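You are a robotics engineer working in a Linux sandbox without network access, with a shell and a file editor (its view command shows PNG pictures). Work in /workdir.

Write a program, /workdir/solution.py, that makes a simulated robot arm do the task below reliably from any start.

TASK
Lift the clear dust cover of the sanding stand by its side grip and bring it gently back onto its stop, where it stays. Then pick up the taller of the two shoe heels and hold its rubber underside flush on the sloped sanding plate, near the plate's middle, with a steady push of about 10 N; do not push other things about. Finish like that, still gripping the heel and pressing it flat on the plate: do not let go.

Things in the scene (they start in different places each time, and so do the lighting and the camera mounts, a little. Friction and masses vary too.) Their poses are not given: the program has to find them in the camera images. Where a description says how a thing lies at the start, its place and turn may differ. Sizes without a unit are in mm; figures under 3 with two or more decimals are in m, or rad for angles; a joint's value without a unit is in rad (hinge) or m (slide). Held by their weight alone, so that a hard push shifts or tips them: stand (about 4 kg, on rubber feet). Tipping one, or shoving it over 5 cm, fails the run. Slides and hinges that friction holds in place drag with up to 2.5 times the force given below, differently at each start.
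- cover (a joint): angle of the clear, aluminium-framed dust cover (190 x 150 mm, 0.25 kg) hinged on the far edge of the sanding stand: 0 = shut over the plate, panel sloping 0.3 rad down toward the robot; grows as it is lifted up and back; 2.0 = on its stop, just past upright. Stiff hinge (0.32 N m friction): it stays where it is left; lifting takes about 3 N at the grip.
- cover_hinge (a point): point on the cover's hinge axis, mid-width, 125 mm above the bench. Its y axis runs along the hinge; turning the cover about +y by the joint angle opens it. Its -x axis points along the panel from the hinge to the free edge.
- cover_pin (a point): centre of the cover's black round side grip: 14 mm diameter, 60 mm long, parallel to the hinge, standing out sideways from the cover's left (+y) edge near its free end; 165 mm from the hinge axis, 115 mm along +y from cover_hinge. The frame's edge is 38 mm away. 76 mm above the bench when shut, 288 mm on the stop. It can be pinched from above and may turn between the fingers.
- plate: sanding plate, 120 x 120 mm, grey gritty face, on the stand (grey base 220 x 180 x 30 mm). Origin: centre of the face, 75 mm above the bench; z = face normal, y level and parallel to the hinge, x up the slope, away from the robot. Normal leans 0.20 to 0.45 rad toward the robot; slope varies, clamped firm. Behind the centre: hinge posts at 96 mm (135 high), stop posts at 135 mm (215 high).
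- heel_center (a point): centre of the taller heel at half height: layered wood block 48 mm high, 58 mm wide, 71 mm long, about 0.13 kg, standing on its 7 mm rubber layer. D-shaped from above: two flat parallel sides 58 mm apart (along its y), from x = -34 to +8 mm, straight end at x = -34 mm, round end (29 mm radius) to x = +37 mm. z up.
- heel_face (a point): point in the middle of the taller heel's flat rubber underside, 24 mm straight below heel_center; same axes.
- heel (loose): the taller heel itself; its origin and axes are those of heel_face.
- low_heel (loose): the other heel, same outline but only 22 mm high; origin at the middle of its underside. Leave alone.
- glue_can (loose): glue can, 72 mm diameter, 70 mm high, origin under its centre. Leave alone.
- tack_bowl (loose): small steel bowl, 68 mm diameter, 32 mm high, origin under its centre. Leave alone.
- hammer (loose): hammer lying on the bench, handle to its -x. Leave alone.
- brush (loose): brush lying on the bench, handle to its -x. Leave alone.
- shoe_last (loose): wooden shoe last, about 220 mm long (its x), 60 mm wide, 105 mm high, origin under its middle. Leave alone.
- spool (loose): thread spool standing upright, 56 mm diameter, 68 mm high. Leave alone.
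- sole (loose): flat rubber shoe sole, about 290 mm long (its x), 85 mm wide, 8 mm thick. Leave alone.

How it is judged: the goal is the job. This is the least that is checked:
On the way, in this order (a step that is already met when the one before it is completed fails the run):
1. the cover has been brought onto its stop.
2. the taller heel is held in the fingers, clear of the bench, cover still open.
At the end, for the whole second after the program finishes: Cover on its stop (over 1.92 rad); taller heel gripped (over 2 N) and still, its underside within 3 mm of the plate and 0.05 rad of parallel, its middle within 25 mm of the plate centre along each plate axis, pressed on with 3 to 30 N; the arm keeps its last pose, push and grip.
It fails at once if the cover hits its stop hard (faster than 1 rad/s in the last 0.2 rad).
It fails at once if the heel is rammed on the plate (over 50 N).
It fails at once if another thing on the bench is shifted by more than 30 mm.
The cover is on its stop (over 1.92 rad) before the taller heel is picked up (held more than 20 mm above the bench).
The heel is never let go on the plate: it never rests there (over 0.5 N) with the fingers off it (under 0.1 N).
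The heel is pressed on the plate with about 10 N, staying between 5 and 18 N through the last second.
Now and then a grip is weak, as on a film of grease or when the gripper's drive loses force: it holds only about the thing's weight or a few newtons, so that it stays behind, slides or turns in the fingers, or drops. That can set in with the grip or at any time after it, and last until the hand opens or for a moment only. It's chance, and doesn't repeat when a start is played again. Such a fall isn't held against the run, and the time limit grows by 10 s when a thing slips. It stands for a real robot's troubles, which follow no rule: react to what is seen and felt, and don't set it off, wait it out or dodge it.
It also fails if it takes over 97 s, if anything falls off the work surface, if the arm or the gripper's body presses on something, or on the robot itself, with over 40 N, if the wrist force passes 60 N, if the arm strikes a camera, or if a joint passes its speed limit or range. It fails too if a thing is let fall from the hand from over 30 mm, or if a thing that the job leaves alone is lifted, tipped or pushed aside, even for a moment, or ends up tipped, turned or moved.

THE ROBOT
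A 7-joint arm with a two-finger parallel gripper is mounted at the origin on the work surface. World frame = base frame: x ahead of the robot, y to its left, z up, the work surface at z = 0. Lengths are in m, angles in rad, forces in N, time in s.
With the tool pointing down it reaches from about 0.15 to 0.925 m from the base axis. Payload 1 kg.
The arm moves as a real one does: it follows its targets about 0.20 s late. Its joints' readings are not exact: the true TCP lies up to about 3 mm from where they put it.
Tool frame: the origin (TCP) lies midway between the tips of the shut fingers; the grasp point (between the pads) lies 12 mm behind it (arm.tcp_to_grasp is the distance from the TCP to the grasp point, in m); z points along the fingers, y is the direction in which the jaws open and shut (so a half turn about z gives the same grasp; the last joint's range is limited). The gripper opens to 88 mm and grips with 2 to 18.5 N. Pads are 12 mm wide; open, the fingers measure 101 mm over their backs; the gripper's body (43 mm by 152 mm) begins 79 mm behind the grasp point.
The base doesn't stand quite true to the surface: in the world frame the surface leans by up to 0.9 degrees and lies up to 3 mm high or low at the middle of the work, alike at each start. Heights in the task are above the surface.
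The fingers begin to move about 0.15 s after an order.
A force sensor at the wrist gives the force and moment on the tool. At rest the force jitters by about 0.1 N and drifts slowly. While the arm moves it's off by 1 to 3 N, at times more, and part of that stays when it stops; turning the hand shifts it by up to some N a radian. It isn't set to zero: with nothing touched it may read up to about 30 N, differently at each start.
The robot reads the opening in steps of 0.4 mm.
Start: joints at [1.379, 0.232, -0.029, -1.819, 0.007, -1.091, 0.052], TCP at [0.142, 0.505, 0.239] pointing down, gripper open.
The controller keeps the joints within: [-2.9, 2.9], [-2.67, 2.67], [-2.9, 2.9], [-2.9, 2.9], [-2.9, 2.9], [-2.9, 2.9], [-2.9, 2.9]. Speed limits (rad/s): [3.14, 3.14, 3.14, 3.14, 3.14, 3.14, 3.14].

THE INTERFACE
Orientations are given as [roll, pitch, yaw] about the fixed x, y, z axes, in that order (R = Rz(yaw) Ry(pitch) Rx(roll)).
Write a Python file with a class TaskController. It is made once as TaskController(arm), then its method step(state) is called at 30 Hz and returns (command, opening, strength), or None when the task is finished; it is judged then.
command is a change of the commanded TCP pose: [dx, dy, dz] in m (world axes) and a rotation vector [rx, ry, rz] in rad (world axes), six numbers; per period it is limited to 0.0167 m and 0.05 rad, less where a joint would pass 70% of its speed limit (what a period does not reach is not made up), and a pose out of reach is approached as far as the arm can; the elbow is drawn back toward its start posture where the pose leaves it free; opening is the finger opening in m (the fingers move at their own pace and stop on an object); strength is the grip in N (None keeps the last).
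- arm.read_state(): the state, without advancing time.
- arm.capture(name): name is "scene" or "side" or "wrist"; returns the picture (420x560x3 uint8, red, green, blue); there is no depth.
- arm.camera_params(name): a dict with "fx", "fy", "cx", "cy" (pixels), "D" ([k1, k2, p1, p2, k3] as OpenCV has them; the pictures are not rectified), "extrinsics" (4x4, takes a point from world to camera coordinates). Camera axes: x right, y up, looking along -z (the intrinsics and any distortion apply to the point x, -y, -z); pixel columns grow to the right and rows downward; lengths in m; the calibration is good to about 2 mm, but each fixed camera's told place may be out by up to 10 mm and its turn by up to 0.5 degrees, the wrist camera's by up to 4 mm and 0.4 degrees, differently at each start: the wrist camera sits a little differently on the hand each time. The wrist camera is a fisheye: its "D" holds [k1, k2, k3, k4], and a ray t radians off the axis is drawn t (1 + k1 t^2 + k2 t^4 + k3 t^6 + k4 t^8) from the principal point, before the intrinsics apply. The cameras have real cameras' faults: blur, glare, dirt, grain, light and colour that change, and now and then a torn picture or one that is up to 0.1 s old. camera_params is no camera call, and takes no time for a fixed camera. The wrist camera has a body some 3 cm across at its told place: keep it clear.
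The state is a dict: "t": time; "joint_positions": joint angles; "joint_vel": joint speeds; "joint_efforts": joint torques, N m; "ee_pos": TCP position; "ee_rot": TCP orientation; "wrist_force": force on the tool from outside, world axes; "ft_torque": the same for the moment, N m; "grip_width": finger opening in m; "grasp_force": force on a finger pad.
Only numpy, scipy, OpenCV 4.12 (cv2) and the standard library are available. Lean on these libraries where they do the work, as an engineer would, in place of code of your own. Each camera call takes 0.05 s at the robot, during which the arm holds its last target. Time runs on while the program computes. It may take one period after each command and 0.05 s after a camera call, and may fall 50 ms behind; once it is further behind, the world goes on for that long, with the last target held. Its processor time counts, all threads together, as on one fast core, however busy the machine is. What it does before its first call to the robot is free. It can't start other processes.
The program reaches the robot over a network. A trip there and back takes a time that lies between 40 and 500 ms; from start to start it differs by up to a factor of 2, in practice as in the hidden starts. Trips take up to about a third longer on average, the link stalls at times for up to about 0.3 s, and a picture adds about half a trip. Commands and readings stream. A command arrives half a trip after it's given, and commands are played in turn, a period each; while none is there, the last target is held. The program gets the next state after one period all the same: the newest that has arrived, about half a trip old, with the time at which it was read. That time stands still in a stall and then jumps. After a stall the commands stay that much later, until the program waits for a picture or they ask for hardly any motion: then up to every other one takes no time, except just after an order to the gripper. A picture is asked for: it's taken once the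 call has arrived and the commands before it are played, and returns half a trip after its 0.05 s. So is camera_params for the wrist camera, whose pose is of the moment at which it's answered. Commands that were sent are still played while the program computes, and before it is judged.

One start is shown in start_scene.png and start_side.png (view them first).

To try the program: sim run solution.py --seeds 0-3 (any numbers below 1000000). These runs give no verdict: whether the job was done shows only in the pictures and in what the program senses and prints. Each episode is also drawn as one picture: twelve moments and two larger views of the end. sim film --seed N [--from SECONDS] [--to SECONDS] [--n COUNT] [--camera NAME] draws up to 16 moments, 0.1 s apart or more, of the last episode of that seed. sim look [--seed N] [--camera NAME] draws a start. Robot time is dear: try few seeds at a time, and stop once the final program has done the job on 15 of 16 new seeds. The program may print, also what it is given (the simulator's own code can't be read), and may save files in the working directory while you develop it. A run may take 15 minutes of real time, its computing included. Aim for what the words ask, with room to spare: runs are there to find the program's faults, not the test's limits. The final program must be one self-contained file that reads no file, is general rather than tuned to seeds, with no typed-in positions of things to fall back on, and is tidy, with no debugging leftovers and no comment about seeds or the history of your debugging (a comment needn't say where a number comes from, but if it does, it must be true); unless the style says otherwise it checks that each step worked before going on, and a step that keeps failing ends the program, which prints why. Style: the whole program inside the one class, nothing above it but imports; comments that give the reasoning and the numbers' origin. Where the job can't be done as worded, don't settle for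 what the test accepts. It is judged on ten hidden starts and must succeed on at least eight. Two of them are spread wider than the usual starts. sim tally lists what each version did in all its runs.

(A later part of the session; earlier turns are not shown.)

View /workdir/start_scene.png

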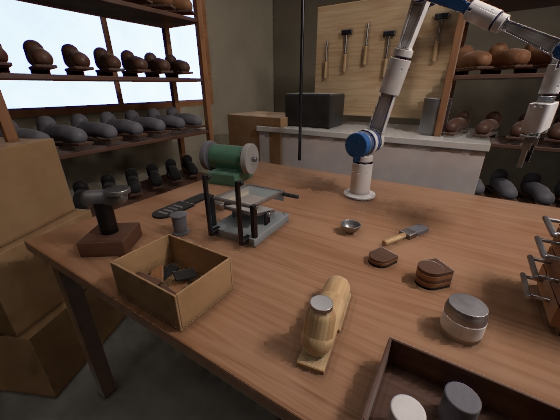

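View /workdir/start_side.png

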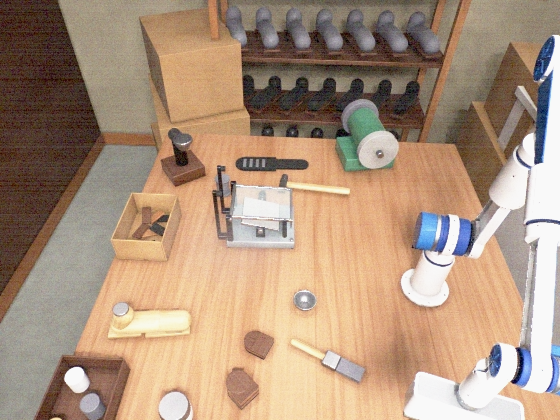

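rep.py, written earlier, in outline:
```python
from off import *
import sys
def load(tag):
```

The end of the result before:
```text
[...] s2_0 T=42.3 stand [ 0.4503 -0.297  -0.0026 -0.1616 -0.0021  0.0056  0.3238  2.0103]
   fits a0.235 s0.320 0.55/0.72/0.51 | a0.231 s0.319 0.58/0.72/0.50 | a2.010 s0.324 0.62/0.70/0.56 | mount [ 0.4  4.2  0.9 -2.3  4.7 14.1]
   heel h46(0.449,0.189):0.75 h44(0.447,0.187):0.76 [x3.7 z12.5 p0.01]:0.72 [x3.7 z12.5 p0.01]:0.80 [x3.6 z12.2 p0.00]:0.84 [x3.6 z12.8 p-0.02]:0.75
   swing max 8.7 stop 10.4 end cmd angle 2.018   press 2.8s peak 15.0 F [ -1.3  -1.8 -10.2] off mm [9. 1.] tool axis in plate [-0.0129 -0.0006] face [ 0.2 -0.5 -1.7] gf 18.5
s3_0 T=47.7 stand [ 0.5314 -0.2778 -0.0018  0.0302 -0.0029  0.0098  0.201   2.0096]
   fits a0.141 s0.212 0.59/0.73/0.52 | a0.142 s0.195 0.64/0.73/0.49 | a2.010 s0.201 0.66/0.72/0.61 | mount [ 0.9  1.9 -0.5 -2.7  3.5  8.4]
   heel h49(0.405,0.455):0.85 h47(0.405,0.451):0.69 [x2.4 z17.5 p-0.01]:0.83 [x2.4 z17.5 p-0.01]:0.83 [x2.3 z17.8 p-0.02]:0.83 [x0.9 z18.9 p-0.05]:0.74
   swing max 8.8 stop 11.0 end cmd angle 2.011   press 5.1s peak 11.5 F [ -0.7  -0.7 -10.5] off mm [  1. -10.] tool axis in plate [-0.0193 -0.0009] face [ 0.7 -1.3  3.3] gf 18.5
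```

```bash
cd /workdir; python3 rep.py s3_0 >/dev/null; cp o0.png o2.png; python3 rep.py s0_0 36 50 | head -1
```

View /workdir/o0.png

View /workdir/o2.png

View /workdir/o1.png

```text
0.1 _find_stand/_travel | 7.0 _open_cover/_travel | 10.9 _open_cover/_grip | 11.6 _open_cover/_swing_cover | 16.8 _open_cover/_release | 17.3 _open_cover/_travel | 19.1 _find_heel/_travel | 24.4 _find_heel/_look_at_heel/_travel | 27.2 _pick_heel/_travel | 31.1 _pick_heel/_grip | 31.7 _pick_heel/_travel | 34.7 _carry_to_plate/_travel | 37.7 _press/_travel | 39.0 _press/_wait | 39.4 _press/_touch/_touch | 42.2 _press/_wait | 42.7 _press | 46.4
```

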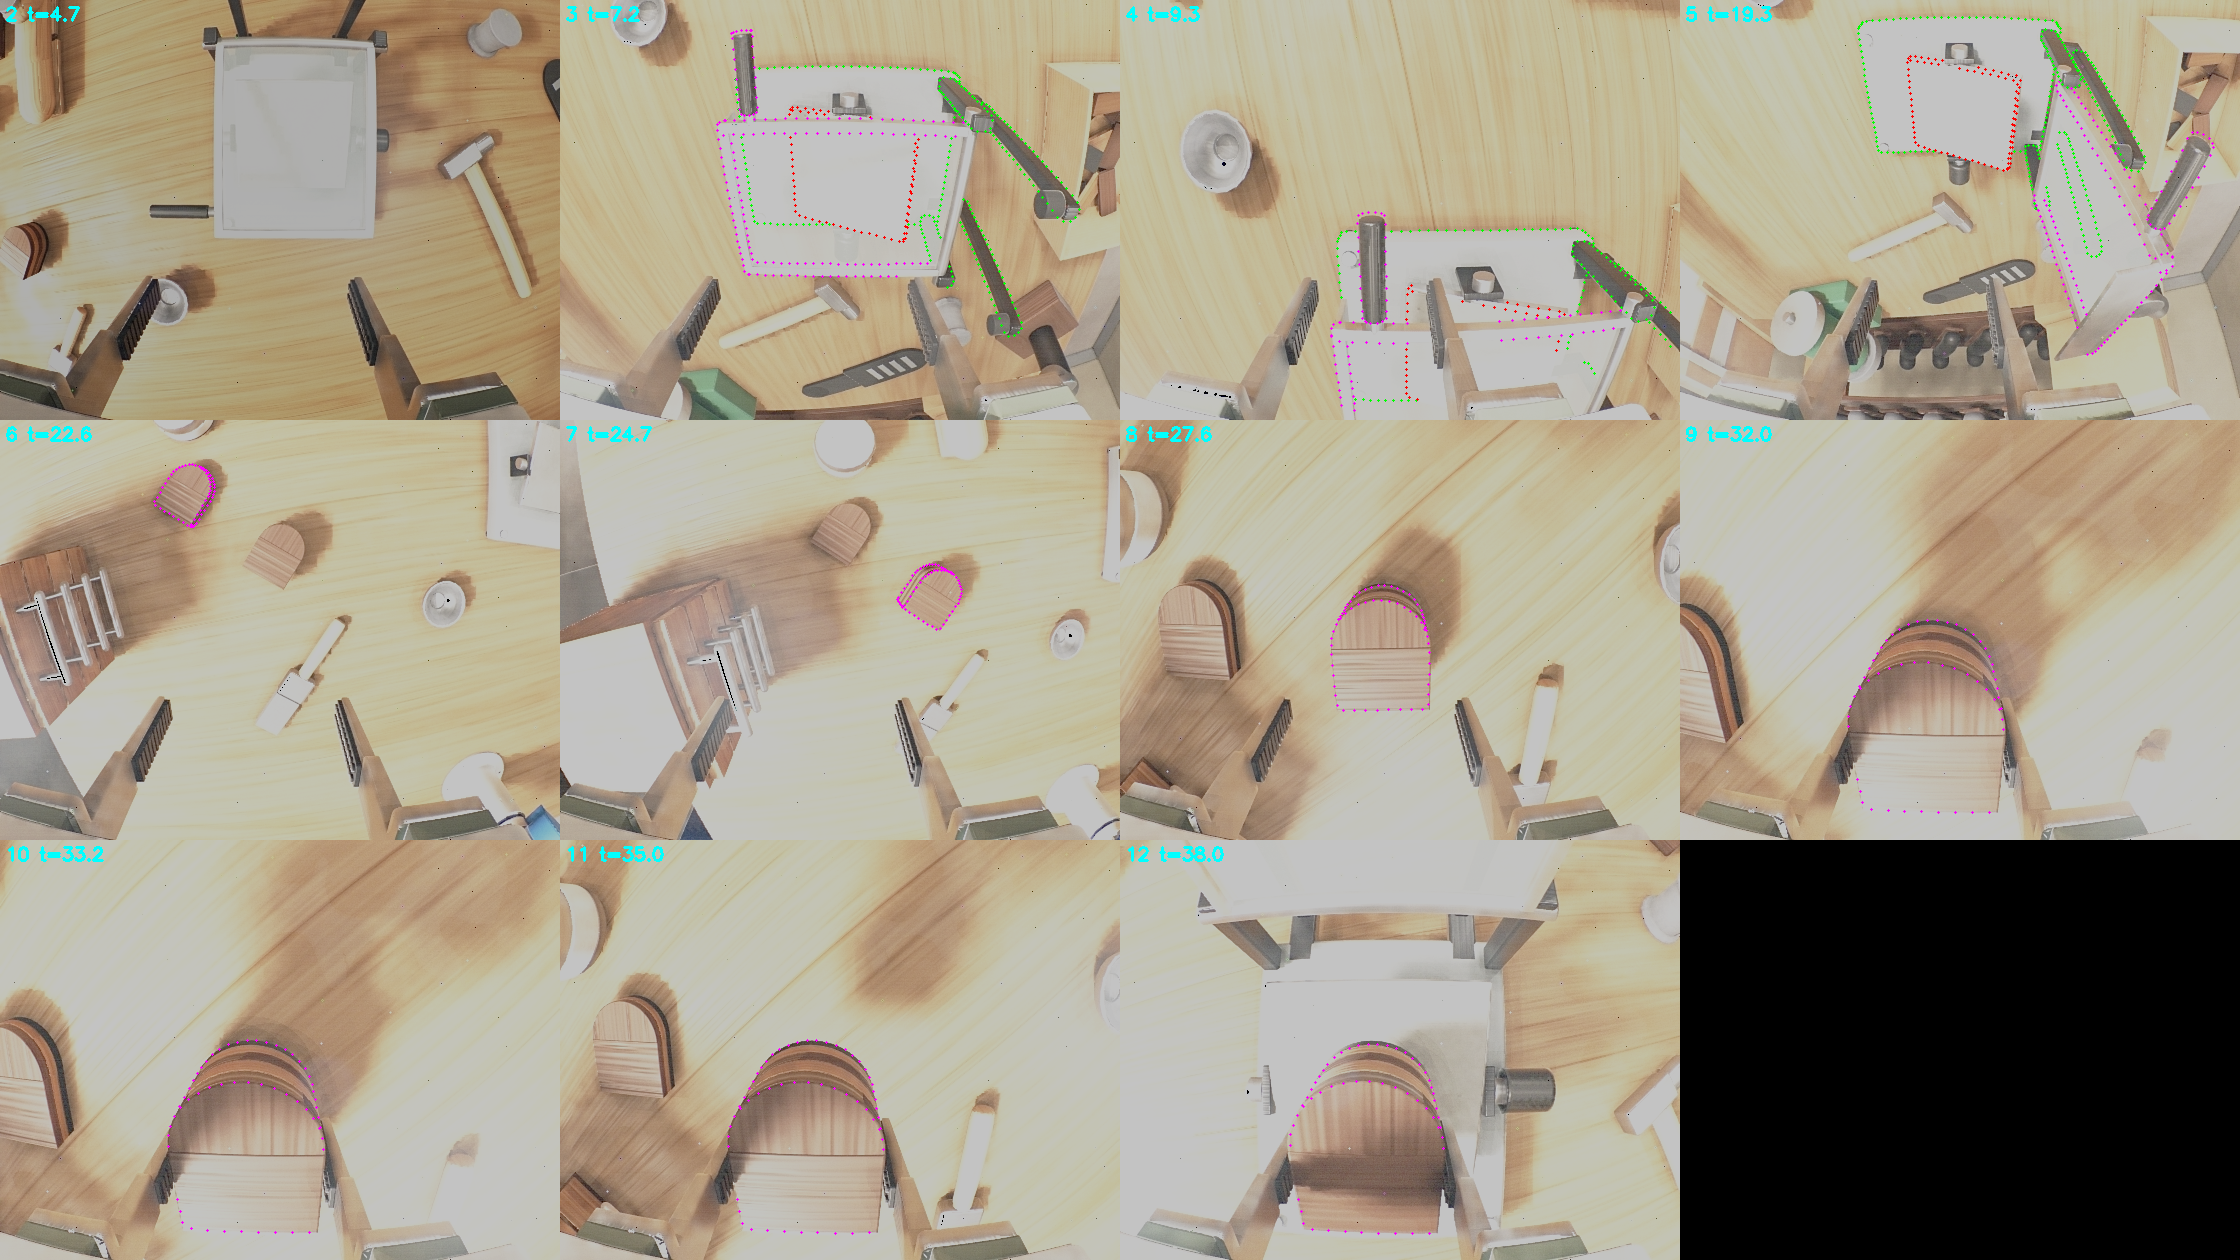

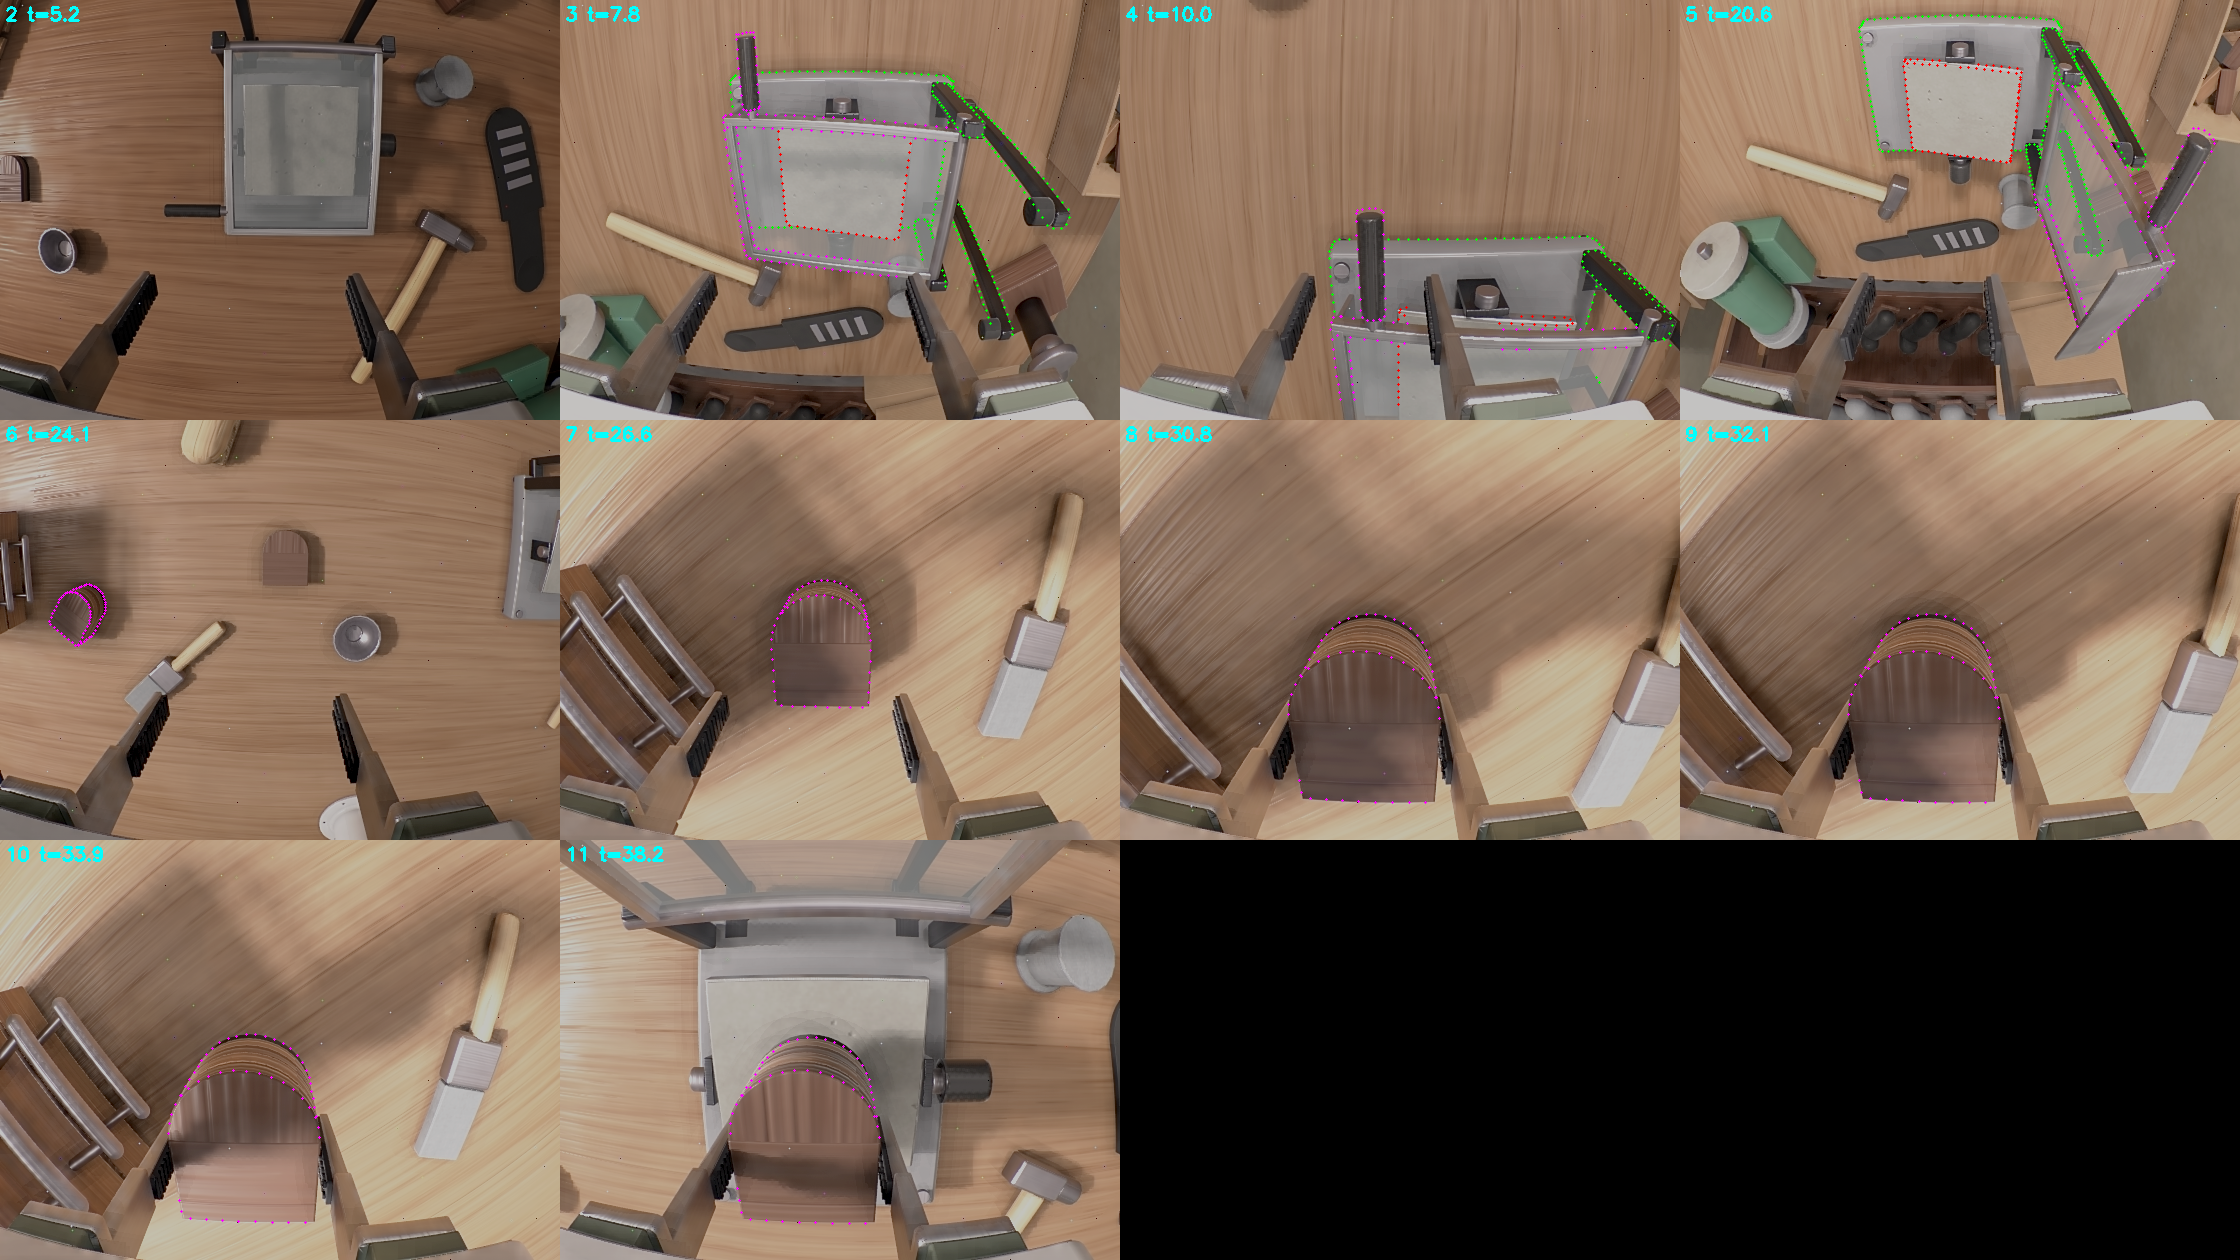

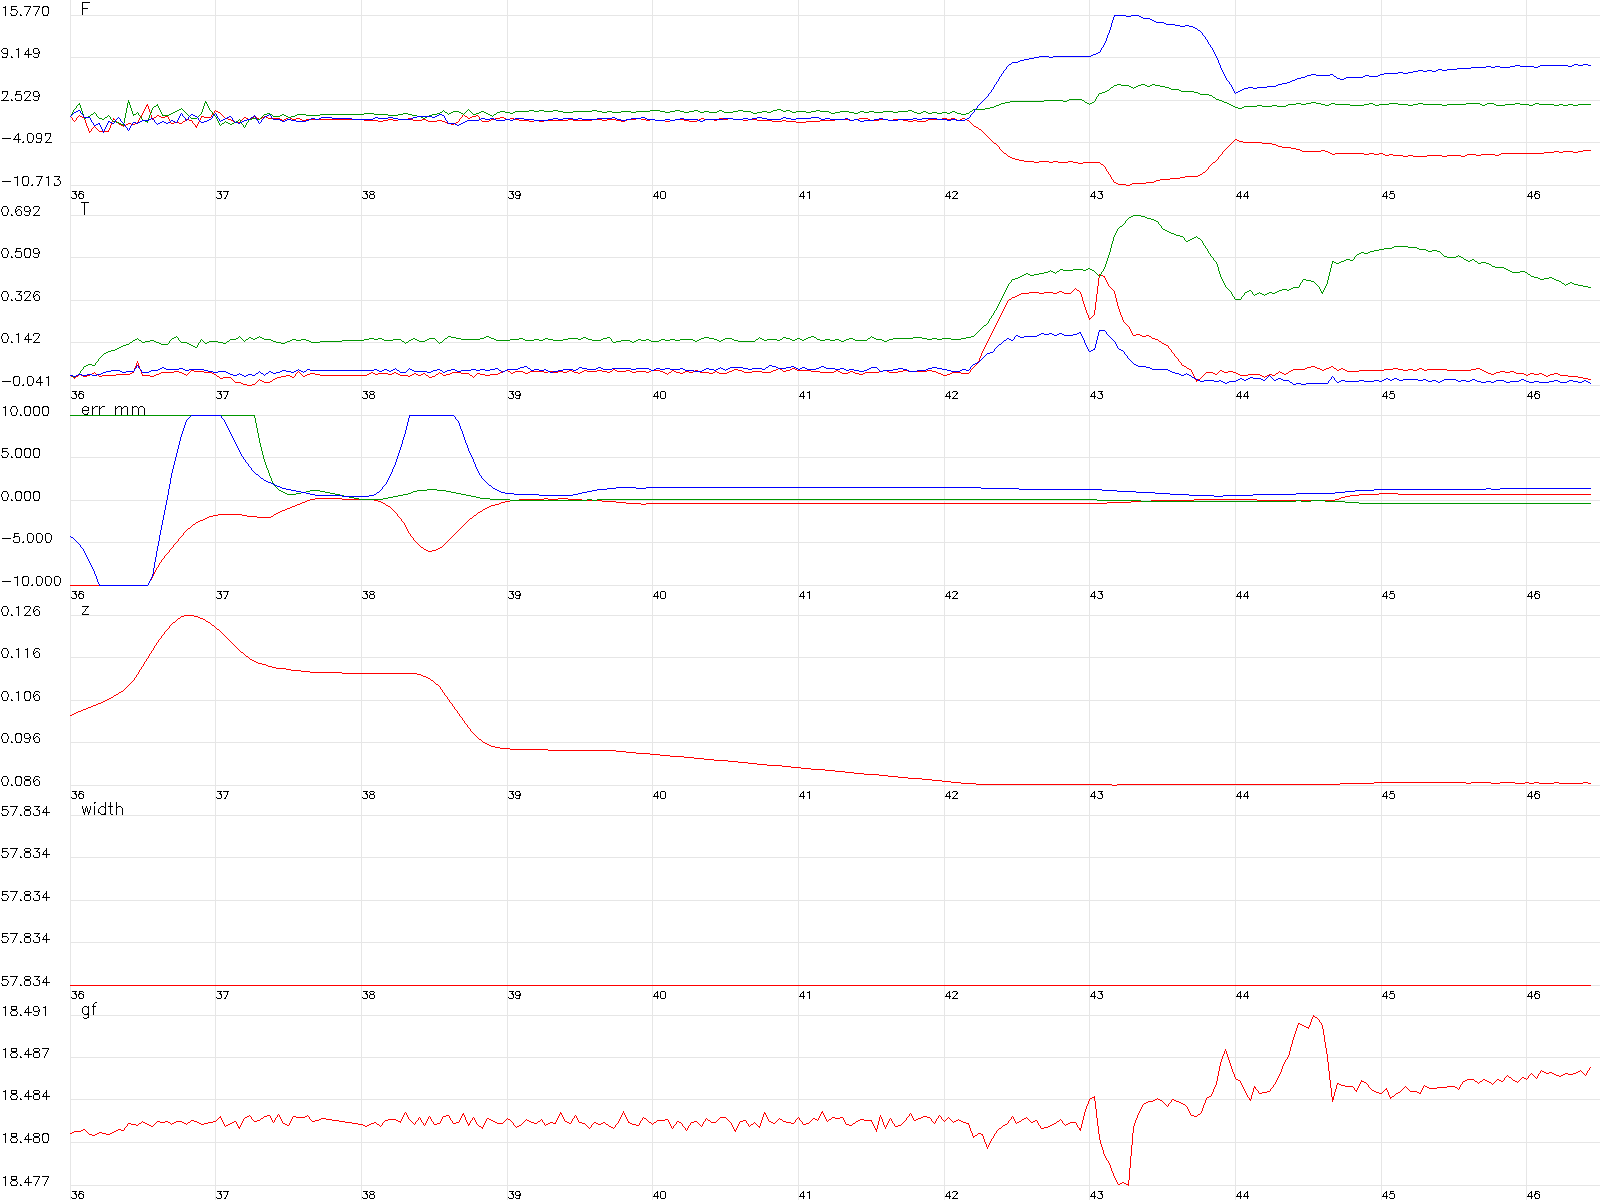

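```bash
cd /workdir; python3 - <<'E'
from rep import *
ims=[]
for tag,ids in (('s1_0',(6,7,8)),('s0_0',(6,7)),('s3_0',(7,))):
    c,V,d=load(tag)
    for i in ids:
        im=cv2.resize(V[i].picture[40:360,:260,::-1],None,fx=2.5,fy=2.5,interpolation=cv2.INTER_CUBIC);ims.append(im)
cv2.imwrite('o0.png',mont(ims,3))
E
```

View /workdir/o0.png

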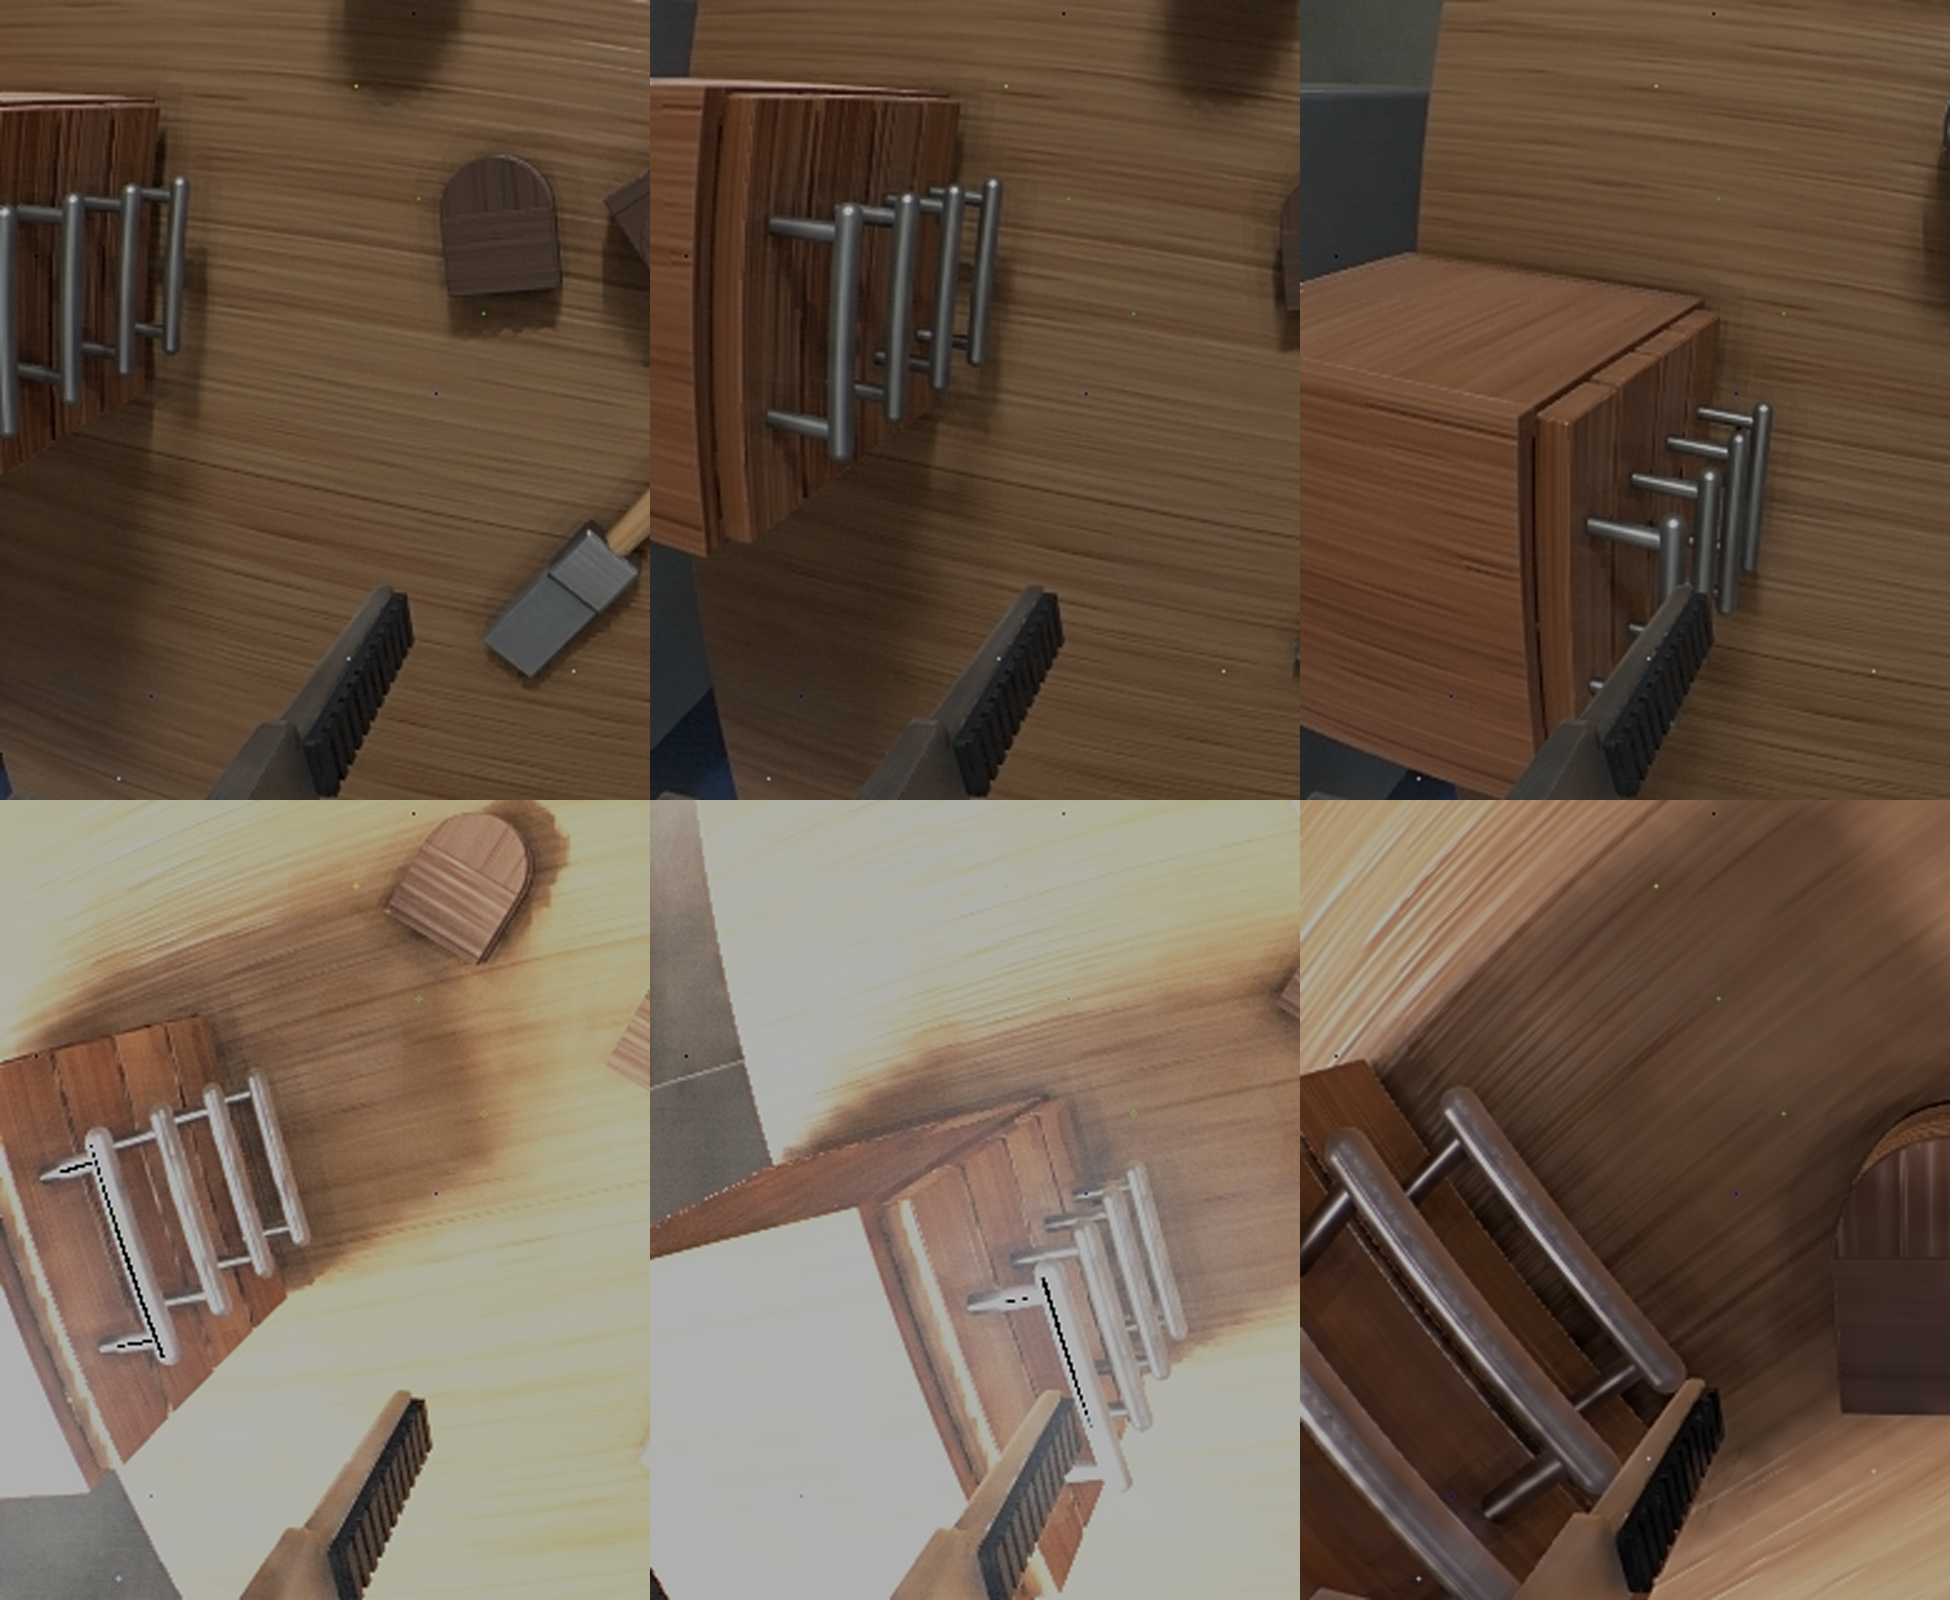

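```bash
cd /workdir; python3 - <<'E'
from rep import *
def T(tag,obs):
    c,V,d=load(tag);c.camera_errors=d['F'][-1]['err']
    r=least_squares(lambda p:np.concatenate([c._project(V[i],c._camera_pose(V[i]),p)-(np.array([u%650,v%800])/2.5+[0,40]) for i,(u,v) in obs.items()]),[.5,.55,.1]);print(tag,r.x,np.abs(r.fun).max().round(1))
T('s1_0',{6:(6,212),7:(848,210),8:(1672,524)})
T('s1_0',{6:(10,430),7:(842,452)})
T('s1_0',{6:(180,183),7:(993,186),8:(1763,410)})
T('s1_0',{7:(728,97),8:(1538,415)})
T('s0_0',{6:(97,1138),7:(1047,1272)})
T('s0_0',{6:(168,1355),7:(1122,1482)})
T('s0_0',{6:(255,1076),7:(1136,1168)})
for t in ('s1_1','s0_0','s2_0','s3_0'):
    c,V,d=load(t);print([ (l[1][:4]) for l in d['L'] if l[2][-1:]==['_grip']][-1],[ (l[0]['joint_positions']) for l in d['L'] if l[2][-1:]==['_grip']][-1],d['L'][-1][0]['joint_positions'])
E
```

```text
s1_0 [0.5202 0.531  0.1893] 0.6
s1_0 [0.4261 0.5311 0.1885] 0.2
s1_0 [0.5176 0.5319 0.0414] 0.3
s1_0 [0.559  0.5805 0.2053] 0.7
s0_0 [0.5204 0.5301 0.1902] 0.2
s0_0 [0.4297 0.5285 0.1929] 1.1
s0_0 [0.5196 0.5299 0.0455] 0.3
[0.5373 0.2553 0.015  0.7553] [ 0.4897  0.6149  0.008  -1.8332 -0.0072 -0.6935 -0.2534] [-0.0372  0.4123  0.0062 -1.9872  0.111  -0.4863 -0.3038]
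[ 0.4863  0.3022  0.0113 -0.7183] [ 0.6241  0.597  -0.0182 -1.8862  0.0166 -0.6587  1.3141] [-0.0704  0.3595 -0.0881 -2.1502  0.0572 -0.2279 -0.004 ]
[ 0.4469  0.1886  0.0111 -1.2589] [ 0.5112  0.4994 -0.0589 -2.0916  0.0537 -0.5524  1.6727] [-0.6606  0.3281  0.065  -2.1358  0.308  -0.3927 -0.7078]
[ 0.4031  0.4527  0.0184 -0.626 ] [ 0.884   0.6233  0.014  -1.8044 -0.0125 -0.7143  1.5308] [-0.514   0.4395  0.0398 -1.9137  0.1468 -0.6088 -0.6212]
```

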